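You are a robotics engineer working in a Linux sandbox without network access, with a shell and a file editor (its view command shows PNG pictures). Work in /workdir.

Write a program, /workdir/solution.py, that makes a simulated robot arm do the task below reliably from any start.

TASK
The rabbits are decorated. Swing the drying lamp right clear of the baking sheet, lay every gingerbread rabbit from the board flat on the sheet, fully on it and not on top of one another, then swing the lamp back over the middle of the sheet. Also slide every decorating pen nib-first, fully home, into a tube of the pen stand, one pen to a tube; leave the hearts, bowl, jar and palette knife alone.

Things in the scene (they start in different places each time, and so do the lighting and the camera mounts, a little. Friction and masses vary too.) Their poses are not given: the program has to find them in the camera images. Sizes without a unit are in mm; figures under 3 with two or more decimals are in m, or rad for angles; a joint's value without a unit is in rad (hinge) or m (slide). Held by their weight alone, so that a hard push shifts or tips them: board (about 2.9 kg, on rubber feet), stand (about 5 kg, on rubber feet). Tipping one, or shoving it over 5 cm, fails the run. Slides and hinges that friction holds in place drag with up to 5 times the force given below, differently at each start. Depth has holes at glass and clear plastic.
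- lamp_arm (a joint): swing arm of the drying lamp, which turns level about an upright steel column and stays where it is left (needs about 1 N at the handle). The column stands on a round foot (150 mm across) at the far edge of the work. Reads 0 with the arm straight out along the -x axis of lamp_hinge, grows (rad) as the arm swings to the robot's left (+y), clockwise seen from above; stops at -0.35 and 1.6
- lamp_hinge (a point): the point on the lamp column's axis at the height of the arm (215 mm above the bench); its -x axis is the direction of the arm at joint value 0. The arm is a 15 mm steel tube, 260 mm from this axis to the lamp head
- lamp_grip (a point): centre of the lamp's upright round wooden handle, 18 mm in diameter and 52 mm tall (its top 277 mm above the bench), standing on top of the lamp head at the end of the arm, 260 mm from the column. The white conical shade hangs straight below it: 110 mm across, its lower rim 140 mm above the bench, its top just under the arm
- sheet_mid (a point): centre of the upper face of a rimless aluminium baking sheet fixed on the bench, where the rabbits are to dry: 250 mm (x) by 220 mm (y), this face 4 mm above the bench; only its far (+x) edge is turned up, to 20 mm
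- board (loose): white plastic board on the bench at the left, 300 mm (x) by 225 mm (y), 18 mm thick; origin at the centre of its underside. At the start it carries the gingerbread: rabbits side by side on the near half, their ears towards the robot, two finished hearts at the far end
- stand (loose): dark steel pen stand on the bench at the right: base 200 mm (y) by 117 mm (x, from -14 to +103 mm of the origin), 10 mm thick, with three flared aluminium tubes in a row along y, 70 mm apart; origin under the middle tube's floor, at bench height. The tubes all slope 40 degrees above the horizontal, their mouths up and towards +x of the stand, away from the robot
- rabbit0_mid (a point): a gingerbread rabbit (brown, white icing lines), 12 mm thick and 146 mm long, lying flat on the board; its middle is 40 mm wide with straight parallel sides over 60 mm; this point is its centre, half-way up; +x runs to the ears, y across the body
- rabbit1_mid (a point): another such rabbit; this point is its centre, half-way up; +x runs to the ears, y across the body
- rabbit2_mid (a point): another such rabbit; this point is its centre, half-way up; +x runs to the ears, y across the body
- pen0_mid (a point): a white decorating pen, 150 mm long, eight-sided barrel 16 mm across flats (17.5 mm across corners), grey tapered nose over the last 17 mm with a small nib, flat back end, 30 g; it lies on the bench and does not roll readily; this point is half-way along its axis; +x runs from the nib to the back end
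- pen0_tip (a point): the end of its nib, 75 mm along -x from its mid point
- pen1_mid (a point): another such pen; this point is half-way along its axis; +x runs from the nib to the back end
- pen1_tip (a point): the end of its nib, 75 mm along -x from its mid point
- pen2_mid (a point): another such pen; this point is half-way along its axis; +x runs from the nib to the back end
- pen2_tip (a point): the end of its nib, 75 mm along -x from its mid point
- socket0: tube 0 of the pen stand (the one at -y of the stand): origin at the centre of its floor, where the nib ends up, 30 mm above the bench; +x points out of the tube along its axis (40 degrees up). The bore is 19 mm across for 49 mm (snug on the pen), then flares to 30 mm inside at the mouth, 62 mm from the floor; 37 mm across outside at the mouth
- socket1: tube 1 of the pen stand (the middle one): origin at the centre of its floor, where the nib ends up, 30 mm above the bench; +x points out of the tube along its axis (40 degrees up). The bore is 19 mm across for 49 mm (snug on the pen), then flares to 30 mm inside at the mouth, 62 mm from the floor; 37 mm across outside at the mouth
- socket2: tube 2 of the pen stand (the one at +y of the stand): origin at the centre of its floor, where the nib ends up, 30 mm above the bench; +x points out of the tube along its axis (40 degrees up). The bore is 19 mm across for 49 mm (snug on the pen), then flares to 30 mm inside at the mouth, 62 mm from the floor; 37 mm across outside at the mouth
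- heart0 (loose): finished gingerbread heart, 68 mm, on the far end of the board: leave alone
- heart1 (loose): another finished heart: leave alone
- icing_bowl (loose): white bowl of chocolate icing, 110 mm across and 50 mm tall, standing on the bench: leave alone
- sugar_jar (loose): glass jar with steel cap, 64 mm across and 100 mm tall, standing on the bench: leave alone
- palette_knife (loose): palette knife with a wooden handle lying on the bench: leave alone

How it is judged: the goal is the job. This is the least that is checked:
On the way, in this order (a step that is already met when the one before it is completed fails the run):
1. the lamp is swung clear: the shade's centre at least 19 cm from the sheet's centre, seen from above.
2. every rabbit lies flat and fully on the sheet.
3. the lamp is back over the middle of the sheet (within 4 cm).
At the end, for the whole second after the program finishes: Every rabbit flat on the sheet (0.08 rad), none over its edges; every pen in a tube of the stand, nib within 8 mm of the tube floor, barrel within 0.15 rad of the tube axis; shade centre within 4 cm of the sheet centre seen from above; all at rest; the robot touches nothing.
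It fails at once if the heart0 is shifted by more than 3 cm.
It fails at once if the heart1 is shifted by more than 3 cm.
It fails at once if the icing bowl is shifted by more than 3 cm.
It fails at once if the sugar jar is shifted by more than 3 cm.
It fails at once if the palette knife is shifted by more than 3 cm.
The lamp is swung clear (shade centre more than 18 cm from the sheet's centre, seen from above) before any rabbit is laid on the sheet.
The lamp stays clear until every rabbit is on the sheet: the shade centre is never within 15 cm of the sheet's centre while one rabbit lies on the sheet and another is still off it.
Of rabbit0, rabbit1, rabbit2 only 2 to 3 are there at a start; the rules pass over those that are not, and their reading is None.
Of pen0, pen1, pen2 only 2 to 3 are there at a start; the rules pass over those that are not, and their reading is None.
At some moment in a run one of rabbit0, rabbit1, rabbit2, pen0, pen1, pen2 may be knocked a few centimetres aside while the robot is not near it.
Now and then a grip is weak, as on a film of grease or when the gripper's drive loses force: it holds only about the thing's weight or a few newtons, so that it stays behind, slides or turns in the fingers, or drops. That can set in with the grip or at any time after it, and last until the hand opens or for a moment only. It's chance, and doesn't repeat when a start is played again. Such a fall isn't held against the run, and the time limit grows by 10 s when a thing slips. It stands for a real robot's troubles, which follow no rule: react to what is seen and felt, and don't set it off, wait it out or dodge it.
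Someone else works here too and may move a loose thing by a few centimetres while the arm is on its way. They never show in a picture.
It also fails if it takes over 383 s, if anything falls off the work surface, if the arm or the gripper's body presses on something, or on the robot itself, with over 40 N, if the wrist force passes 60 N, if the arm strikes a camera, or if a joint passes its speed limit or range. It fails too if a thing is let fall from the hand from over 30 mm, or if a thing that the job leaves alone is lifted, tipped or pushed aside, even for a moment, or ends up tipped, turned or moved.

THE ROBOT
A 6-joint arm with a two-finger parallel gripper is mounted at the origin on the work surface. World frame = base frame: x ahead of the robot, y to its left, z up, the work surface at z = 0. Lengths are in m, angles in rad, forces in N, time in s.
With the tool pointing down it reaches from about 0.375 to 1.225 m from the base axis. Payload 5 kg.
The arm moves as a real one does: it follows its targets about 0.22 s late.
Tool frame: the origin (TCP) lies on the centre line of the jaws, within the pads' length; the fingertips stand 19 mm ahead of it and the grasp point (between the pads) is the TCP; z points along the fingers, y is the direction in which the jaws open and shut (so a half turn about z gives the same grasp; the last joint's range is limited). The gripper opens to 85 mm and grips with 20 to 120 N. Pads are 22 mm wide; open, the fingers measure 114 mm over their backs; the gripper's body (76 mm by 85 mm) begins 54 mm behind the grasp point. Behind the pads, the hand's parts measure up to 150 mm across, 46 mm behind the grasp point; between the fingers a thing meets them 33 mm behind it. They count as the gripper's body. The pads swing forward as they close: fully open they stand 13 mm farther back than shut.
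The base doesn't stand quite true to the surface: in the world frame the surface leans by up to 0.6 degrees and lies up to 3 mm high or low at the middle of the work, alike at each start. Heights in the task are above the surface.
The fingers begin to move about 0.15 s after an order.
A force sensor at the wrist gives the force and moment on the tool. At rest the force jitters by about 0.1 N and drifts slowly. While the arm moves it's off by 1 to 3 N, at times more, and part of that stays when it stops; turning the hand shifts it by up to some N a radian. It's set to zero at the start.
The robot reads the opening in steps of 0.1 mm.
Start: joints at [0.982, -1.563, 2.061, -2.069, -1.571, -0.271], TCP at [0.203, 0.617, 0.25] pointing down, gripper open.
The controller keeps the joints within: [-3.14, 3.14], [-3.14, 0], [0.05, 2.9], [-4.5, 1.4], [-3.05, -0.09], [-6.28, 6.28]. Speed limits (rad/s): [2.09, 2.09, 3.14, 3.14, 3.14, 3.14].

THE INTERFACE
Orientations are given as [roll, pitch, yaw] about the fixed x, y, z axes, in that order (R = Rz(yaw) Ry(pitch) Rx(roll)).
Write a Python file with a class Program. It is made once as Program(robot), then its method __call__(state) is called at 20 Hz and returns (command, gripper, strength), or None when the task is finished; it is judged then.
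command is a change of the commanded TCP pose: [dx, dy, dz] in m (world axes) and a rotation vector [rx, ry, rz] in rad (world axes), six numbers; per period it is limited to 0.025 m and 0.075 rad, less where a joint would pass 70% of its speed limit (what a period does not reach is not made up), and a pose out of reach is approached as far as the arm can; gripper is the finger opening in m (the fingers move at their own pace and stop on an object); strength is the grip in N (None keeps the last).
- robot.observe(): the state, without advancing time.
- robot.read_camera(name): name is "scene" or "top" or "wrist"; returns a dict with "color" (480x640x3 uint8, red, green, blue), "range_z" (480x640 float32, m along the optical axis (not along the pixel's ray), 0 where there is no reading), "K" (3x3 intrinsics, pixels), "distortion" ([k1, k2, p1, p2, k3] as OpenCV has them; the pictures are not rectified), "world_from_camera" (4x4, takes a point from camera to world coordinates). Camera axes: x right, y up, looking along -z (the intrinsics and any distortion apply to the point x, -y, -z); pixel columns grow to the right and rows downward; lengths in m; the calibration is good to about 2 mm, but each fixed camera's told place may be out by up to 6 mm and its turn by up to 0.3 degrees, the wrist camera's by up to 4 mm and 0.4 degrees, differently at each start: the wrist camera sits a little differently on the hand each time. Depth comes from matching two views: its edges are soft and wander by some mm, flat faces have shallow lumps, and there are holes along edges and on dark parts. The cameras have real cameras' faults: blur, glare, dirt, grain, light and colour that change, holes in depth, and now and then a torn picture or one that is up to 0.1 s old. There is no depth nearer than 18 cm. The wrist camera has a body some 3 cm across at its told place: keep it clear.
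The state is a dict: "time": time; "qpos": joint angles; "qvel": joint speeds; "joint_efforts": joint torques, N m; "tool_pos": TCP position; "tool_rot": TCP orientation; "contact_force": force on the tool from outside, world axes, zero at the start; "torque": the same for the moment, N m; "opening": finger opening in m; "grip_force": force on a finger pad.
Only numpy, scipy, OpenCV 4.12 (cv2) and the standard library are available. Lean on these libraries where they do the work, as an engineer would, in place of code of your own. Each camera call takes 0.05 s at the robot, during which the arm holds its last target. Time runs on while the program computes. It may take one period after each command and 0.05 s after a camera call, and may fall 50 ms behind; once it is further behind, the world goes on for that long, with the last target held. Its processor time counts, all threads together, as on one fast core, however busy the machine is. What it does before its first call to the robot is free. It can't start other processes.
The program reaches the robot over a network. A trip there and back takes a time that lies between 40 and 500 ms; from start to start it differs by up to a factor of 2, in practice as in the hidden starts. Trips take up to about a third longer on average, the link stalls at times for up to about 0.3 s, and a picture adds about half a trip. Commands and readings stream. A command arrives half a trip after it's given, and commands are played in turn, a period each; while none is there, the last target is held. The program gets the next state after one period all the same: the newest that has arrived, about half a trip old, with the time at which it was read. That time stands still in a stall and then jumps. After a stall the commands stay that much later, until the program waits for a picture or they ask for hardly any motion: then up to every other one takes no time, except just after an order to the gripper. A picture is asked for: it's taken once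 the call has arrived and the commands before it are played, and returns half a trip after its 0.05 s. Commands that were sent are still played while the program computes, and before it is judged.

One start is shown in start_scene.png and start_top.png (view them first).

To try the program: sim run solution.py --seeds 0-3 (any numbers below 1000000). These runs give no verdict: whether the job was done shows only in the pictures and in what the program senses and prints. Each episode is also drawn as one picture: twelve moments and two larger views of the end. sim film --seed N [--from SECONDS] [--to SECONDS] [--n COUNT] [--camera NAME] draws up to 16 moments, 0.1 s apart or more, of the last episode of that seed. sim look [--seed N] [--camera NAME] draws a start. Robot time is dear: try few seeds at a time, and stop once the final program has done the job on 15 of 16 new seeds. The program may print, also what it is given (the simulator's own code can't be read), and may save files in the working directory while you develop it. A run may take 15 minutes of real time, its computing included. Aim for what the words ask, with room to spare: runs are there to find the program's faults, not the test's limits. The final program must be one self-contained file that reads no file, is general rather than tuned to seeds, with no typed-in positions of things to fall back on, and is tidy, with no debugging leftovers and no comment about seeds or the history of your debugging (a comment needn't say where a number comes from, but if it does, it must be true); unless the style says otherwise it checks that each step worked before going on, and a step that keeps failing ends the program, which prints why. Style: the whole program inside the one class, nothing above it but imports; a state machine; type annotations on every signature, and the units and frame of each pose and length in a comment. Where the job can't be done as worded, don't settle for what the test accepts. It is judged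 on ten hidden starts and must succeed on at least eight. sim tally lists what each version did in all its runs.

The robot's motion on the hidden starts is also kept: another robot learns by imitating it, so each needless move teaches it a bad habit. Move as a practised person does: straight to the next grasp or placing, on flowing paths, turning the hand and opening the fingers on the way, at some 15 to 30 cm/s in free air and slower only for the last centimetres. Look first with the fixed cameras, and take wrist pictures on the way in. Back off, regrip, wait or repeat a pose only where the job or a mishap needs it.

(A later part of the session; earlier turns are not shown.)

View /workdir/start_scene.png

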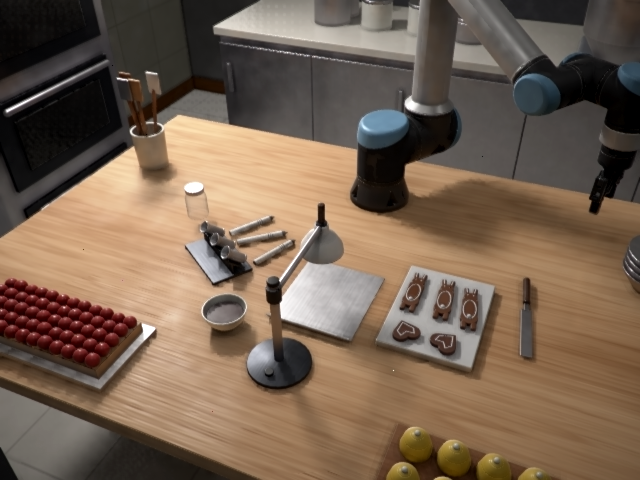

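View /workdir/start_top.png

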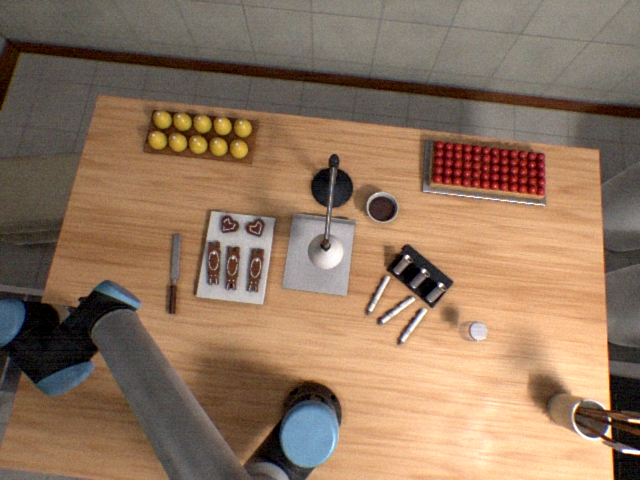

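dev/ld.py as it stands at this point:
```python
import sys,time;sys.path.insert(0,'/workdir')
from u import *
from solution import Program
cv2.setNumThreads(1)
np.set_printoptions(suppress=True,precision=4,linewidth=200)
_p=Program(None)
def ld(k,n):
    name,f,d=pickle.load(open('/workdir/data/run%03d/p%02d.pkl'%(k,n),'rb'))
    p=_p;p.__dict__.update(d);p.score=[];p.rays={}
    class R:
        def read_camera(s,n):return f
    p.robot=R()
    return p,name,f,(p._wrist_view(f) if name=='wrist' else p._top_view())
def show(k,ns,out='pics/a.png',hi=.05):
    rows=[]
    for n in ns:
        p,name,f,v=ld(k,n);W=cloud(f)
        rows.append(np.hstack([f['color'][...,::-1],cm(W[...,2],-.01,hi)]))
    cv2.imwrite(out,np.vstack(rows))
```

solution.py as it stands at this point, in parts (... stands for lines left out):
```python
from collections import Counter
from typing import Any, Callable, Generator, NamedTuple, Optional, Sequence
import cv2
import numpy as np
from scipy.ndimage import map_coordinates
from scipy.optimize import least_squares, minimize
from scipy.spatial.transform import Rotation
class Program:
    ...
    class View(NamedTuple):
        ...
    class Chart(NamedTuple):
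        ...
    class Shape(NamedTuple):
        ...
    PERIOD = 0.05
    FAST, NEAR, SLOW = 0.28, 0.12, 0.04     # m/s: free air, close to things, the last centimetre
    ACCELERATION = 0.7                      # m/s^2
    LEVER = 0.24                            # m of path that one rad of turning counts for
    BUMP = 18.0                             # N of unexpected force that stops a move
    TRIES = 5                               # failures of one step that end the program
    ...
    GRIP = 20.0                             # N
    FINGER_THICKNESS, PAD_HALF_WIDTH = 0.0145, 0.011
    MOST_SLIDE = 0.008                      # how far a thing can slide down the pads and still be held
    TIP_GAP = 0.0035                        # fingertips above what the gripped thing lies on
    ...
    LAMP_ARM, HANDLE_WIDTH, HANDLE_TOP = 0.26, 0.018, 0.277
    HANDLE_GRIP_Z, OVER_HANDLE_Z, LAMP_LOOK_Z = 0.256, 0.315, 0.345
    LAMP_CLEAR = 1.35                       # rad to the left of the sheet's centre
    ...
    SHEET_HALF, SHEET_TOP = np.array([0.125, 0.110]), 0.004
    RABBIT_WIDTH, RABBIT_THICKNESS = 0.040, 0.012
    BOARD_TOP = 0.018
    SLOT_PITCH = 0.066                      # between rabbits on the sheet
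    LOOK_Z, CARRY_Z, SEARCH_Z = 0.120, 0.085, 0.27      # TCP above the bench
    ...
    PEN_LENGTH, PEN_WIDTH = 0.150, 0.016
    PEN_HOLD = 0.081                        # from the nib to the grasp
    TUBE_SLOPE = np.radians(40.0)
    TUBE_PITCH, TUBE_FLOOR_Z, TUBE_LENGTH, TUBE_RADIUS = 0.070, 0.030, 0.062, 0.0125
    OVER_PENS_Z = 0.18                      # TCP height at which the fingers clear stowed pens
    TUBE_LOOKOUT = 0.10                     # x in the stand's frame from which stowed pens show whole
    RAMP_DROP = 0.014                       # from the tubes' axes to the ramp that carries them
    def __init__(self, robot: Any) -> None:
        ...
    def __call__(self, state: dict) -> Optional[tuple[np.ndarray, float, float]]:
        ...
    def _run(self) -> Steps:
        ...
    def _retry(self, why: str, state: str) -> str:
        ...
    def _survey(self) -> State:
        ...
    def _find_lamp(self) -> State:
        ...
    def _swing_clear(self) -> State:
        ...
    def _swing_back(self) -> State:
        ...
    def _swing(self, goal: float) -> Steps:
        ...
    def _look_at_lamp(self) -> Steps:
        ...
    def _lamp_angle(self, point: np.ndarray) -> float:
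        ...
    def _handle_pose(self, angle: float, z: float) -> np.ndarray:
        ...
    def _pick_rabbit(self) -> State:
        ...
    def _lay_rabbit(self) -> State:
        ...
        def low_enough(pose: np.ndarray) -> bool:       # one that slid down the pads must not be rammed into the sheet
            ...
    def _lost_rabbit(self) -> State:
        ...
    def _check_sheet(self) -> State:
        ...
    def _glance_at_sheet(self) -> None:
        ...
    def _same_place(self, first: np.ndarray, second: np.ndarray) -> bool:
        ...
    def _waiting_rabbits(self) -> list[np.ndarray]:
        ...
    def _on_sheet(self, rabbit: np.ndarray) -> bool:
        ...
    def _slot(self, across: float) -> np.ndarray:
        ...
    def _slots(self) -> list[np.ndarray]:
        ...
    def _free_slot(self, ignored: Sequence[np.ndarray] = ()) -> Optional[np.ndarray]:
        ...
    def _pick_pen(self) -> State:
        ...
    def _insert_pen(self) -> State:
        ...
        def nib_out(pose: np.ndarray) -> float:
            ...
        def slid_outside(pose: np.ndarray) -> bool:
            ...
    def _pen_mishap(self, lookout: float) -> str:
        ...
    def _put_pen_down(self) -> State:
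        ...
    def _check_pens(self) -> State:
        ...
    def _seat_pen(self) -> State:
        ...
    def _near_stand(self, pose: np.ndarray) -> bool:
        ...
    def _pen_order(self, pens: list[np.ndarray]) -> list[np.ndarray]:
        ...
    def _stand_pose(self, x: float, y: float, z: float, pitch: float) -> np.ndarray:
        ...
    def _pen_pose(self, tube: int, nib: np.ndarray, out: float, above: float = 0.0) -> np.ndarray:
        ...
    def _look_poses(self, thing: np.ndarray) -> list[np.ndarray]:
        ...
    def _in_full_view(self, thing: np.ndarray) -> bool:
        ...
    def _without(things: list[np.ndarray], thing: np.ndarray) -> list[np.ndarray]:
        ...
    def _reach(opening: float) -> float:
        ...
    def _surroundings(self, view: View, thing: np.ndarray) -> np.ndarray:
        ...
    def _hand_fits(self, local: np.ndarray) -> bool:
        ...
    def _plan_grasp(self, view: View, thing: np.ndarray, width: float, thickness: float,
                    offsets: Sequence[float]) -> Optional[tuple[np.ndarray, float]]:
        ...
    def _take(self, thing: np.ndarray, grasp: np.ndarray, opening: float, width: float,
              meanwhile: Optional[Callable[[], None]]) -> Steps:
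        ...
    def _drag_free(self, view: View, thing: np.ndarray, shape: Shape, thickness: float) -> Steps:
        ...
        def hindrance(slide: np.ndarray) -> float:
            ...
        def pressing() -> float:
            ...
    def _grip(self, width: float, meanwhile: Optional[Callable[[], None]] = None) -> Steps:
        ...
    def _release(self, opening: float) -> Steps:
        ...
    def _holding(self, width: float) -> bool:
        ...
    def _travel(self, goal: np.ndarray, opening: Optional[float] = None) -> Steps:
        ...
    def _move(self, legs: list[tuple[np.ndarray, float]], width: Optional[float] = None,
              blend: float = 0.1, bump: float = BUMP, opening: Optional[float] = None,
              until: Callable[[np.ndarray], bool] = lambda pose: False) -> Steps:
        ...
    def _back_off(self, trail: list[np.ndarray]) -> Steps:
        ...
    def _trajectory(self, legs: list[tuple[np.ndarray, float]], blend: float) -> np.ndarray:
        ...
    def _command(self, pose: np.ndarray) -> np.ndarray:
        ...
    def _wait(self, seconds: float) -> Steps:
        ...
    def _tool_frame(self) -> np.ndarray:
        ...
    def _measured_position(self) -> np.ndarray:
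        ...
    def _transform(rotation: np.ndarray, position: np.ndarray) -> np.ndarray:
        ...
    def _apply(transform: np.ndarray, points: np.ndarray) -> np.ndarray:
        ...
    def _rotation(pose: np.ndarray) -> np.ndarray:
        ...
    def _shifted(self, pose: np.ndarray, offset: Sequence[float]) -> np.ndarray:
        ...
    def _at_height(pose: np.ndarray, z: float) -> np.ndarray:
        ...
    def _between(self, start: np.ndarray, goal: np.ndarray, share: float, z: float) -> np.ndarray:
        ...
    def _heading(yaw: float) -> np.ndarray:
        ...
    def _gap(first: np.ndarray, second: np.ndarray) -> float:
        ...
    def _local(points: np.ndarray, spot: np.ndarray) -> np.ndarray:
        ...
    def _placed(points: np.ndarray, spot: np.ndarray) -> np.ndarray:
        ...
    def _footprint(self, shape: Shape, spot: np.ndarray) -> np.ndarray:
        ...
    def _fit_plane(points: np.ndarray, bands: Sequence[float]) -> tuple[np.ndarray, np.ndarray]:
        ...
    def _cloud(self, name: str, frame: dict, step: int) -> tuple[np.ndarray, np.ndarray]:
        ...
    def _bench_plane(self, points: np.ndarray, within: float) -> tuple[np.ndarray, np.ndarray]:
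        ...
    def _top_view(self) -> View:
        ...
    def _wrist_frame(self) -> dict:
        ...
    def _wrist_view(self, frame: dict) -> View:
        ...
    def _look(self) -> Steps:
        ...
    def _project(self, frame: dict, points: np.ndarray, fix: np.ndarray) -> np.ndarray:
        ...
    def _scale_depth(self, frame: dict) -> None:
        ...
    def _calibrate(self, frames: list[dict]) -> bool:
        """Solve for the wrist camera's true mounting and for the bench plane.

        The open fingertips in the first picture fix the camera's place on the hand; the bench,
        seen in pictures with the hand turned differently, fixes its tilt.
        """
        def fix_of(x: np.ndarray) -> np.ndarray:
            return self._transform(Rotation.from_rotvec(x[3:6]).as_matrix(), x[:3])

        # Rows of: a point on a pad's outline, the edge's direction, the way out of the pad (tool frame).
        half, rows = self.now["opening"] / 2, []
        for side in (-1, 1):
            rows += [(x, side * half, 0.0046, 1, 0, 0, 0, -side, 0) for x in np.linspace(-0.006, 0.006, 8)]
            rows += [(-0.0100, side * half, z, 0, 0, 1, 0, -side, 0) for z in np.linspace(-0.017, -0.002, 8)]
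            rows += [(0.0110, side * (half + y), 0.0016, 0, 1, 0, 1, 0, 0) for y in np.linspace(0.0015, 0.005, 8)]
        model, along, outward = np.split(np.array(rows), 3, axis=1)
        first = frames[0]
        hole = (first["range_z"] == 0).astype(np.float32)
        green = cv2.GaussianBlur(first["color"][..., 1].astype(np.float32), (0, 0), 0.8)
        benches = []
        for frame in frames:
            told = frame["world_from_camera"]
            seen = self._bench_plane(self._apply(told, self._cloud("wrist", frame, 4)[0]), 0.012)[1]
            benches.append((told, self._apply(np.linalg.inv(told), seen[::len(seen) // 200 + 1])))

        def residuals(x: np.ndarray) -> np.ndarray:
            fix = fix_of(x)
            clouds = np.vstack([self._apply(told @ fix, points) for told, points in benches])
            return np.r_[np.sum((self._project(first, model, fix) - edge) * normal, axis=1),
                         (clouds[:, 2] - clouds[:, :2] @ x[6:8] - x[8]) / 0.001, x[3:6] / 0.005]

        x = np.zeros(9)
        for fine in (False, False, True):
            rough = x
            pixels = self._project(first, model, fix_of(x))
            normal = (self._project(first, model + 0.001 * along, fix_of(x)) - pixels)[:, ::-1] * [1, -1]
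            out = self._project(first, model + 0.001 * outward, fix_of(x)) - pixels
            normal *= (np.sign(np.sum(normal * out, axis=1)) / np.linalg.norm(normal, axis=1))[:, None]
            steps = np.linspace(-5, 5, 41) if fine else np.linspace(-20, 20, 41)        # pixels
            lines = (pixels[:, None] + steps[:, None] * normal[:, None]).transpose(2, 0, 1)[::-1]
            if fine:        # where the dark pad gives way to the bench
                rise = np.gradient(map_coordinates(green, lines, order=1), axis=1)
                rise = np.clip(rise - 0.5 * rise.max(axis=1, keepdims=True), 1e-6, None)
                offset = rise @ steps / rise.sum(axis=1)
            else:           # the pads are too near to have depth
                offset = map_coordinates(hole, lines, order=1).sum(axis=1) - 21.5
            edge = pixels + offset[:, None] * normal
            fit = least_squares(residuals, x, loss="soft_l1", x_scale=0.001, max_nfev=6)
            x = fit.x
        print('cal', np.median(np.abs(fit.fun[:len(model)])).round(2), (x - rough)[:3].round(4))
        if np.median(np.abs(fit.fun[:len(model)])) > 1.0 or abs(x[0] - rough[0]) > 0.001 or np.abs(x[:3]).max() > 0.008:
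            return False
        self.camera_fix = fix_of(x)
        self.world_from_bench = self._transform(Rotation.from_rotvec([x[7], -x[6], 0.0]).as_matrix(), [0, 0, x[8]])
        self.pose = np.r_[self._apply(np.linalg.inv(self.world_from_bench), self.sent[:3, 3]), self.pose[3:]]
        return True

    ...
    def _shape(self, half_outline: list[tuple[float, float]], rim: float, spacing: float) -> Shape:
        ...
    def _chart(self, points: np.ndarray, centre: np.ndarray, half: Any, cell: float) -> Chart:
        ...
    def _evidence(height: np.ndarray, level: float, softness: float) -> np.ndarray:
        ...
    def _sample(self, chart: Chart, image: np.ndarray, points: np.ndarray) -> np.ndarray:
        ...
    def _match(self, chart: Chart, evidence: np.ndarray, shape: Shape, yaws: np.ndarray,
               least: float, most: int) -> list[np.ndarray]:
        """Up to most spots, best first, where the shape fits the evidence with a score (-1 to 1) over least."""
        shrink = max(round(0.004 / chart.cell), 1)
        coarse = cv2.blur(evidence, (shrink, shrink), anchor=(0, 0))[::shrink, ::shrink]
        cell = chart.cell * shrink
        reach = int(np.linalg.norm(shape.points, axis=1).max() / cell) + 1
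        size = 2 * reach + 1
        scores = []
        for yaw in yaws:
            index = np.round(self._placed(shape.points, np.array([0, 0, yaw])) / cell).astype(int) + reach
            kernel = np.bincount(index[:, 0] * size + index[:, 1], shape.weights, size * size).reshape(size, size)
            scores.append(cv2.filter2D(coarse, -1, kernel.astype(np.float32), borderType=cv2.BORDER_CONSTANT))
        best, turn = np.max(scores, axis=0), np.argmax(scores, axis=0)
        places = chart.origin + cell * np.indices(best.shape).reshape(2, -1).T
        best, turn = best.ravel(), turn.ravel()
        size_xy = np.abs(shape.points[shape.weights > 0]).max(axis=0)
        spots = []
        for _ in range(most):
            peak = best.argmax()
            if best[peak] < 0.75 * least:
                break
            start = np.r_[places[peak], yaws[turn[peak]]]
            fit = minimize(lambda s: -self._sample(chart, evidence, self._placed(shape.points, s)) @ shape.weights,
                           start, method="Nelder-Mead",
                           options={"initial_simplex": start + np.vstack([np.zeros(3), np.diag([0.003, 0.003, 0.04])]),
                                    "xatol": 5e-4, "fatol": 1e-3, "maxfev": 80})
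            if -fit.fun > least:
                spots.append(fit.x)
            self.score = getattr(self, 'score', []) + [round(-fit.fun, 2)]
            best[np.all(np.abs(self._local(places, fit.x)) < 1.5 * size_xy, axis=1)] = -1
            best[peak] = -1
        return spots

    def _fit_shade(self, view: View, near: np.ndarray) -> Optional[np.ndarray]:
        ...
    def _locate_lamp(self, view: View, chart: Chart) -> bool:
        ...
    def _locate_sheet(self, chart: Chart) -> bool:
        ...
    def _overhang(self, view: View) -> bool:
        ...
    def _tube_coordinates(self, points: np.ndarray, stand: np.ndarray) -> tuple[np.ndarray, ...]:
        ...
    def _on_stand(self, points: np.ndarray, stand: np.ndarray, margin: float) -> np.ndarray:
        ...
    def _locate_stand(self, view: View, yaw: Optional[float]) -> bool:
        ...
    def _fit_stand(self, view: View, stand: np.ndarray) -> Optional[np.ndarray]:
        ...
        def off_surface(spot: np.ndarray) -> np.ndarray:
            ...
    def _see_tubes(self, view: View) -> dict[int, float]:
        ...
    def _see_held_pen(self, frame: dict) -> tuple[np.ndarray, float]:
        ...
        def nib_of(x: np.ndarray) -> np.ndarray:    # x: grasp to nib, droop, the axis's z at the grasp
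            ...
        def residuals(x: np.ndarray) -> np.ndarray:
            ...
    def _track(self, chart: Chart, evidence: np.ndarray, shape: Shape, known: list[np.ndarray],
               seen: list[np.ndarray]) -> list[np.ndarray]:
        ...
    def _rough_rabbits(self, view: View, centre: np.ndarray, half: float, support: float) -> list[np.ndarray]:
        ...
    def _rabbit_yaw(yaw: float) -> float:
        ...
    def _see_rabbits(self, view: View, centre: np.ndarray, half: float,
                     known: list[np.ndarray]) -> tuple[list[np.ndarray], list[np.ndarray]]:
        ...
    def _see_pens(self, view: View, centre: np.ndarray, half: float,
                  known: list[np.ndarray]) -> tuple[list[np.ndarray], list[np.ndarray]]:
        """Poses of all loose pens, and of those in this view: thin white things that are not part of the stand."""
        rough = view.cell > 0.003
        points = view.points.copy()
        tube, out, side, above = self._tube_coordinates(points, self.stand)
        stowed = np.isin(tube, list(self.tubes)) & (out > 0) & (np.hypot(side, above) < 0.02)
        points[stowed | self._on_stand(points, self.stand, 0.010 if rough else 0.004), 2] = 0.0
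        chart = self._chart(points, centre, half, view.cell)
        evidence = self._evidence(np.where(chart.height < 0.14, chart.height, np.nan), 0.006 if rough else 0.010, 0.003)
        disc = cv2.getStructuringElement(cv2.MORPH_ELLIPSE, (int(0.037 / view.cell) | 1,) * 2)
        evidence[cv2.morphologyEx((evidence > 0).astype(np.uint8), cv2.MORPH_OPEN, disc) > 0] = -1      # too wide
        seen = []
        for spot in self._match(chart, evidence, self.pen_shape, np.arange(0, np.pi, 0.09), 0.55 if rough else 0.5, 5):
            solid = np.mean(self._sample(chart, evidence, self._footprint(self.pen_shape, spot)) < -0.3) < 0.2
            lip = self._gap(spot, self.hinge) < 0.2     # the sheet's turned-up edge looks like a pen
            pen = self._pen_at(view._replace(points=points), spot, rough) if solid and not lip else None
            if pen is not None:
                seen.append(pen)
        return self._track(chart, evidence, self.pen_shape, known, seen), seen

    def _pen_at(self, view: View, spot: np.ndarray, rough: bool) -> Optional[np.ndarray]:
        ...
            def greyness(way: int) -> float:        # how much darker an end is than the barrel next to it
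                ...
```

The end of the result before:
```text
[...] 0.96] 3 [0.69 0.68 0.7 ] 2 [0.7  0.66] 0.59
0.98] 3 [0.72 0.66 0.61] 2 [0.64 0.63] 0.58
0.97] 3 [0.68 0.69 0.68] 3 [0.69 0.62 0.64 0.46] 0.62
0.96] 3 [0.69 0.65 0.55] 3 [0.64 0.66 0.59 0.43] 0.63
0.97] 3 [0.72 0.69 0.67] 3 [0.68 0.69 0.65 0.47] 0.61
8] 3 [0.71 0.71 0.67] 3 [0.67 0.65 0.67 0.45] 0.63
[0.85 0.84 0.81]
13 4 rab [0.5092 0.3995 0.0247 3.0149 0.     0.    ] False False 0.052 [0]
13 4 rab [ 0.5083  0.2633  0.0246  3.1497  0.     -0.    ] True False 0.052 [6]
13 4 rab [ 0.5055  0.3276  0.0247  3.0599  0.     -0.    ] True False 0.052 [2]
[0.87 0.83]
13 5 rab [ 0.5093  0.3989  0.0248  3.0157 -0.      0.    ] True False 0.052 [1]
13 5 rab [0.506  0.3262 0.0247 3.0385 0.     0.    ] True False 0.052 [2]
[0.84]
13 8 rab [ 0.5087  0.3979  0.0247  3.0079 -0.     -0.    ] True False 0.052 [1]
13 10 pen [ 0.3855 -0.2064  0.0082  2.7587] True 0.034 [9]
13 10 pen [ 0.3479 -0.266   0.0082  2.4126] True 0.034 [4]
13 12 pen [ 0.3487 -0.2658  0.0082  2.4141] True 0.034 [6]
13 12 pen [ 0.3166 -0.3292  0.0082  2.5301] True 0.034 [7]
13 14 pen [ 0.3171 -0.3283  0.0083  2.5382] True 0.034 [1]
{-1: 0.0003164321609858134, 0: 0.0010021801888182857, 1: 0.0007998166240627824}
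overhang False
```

```bash
cd /workdir; python3 - <<'E'
s=open('solution.py').read()
def rep(a,b,n=1):
    global s
    assert s.count(a)>=1,a
    s=s.replace(a,b)
rep("        print('cal', np.median(np.abs(fit.fun[:len(model)])).round(2), (x - rough)[:3].round(4))\n","")
rep('''        if np.median(np.abs(fit.fun[:len(model)])) > 1.0 or abs(x[0] - rough[0]) > 0.001 or np.abs(x[:3]).max() > 0.008:''','''        torn = abs(x[0] - rough[0]) > 0.0015        # the colour picture is out of line with the depth
        if torn or np.median(np.abs(fit.fun[:len(model)])) > 0.7 or np.abs(x[:3]).max() > 0.008:''')
open('solution.py','w').write(s)
open('dev/s2.py','w').write(s.replace("0.55 if rough else 0.5","0.4").replace("self.score = getattr(self, 'score', []) + [round(-fit.fun, 2)]","self.sc[tuple(fit.x[:2].round(3))]=round(-fit.fun,2)"))
E
python3 - <<'E'
import sys,glob;sys.path.insert(0,'dev')
import ld as L,s2,numpy as np
L._p=s2.Program(None)
for k in range(5,16):
  for n in range(3,10):
    L._p.sc={}
    p,name,f,v=L.ld(k,n)
    if name=='top':
        P=p._see_pens(v,p.stand,.32,[])[1];print(k,n,len(p.pens),[(q[:2].round(2).tolist(),float(p.sc[tuple(q[:2].round(3))])) for q in P])
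E
```

```text
5 7 3 [([0.41, -0.19], 0.69), ([0.32, -0.3], 0.67), ([0.36, -0.24], 0.63)]
5 9 3 [([0.37, -0.24], 0.71), ([0.32, -0.3], 0.68), ([0.41, -0.19], 0.66)]
6 6 3 [([0.41, -0.19], 0.68), ([0.33, -0.31], 0.68), ([0.36, -0.25], 0.64)]
7 6 2 [([0.43, -0.2], 0.62), ([0.35, -0.32], 0.6), ([0.79, -0.5], 0.45), ([0.79, -0.38], 0.43)]
8 7 3 [([0.36, -0.24], 0.68), ([0.41, -0.19], 0.71), ([0.32, -0.3], 0.7)]
8 9 3 [([0.36, -0.24], 0.67), ([0.32, -0.3], 0.66), ([0.41, -0.19], 0.63)]
9 6 3 [([0.4, -0.19], 0.69), ([0.34, -0.33], 0.68), ([0.37, -0.27], 0.61)]
9 8 3 [([0.41, -0.19], 0.7), ([0.37, -0.27], 0.63), ([0.33, -0.33], 0.64)]
10 6 2 [([0.33, -0.32], 0.69), ([0.37, -0.27], 0.64)]
10 8 2 [([0.33, -0.32], 0.64), ([0.37, -0.27], 0.6)]
11 6 3 [([0.36, -0.24], 0.71), ([0.4, -0.18], 0.69), ([0.31, -0.29], 0.67)]
11 8 3 [([0.36, -0.24], 0.69), ([0.31, -0.3], 0.69), ([0.4, -0.18], 0.67)]
12 6 3 [([0.43, -0.12], 0.7), ([0.37, -0.24], 0.66), ([0.33, -0.3], 0.63)]
12 8 3 [([0.37, -0.24], 0.71), ([0.43, -0.12], 0.71), ([0.33, -0.3], 0.6)]
13 6 3 [([0.35, -0.27], 0.69), ([0.39, -0.2], 0.62), ([0.32, -0.33], 0.64)]
13 9 3 [([0.35, -0.27], 0.68), ([0.32, -0.33], 0.64), ([0.39, -0.21], 0.62)]
14 7 3 [([0.41, -0.19], 0.69), ([0.33, -0.33], 0.72), ([0.38, -0.26], 0.64)]
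14 9 3 [([0.38, -0.26], 0.7), ([0.33, -0.32], 0.68), ([0.46, -0.17], 0.63)]
15 7 3 [([0.35, -0.24], 0.64), ([0.31, -0.31], 0.64), ([0.39, -0.18], 0.66)]
```

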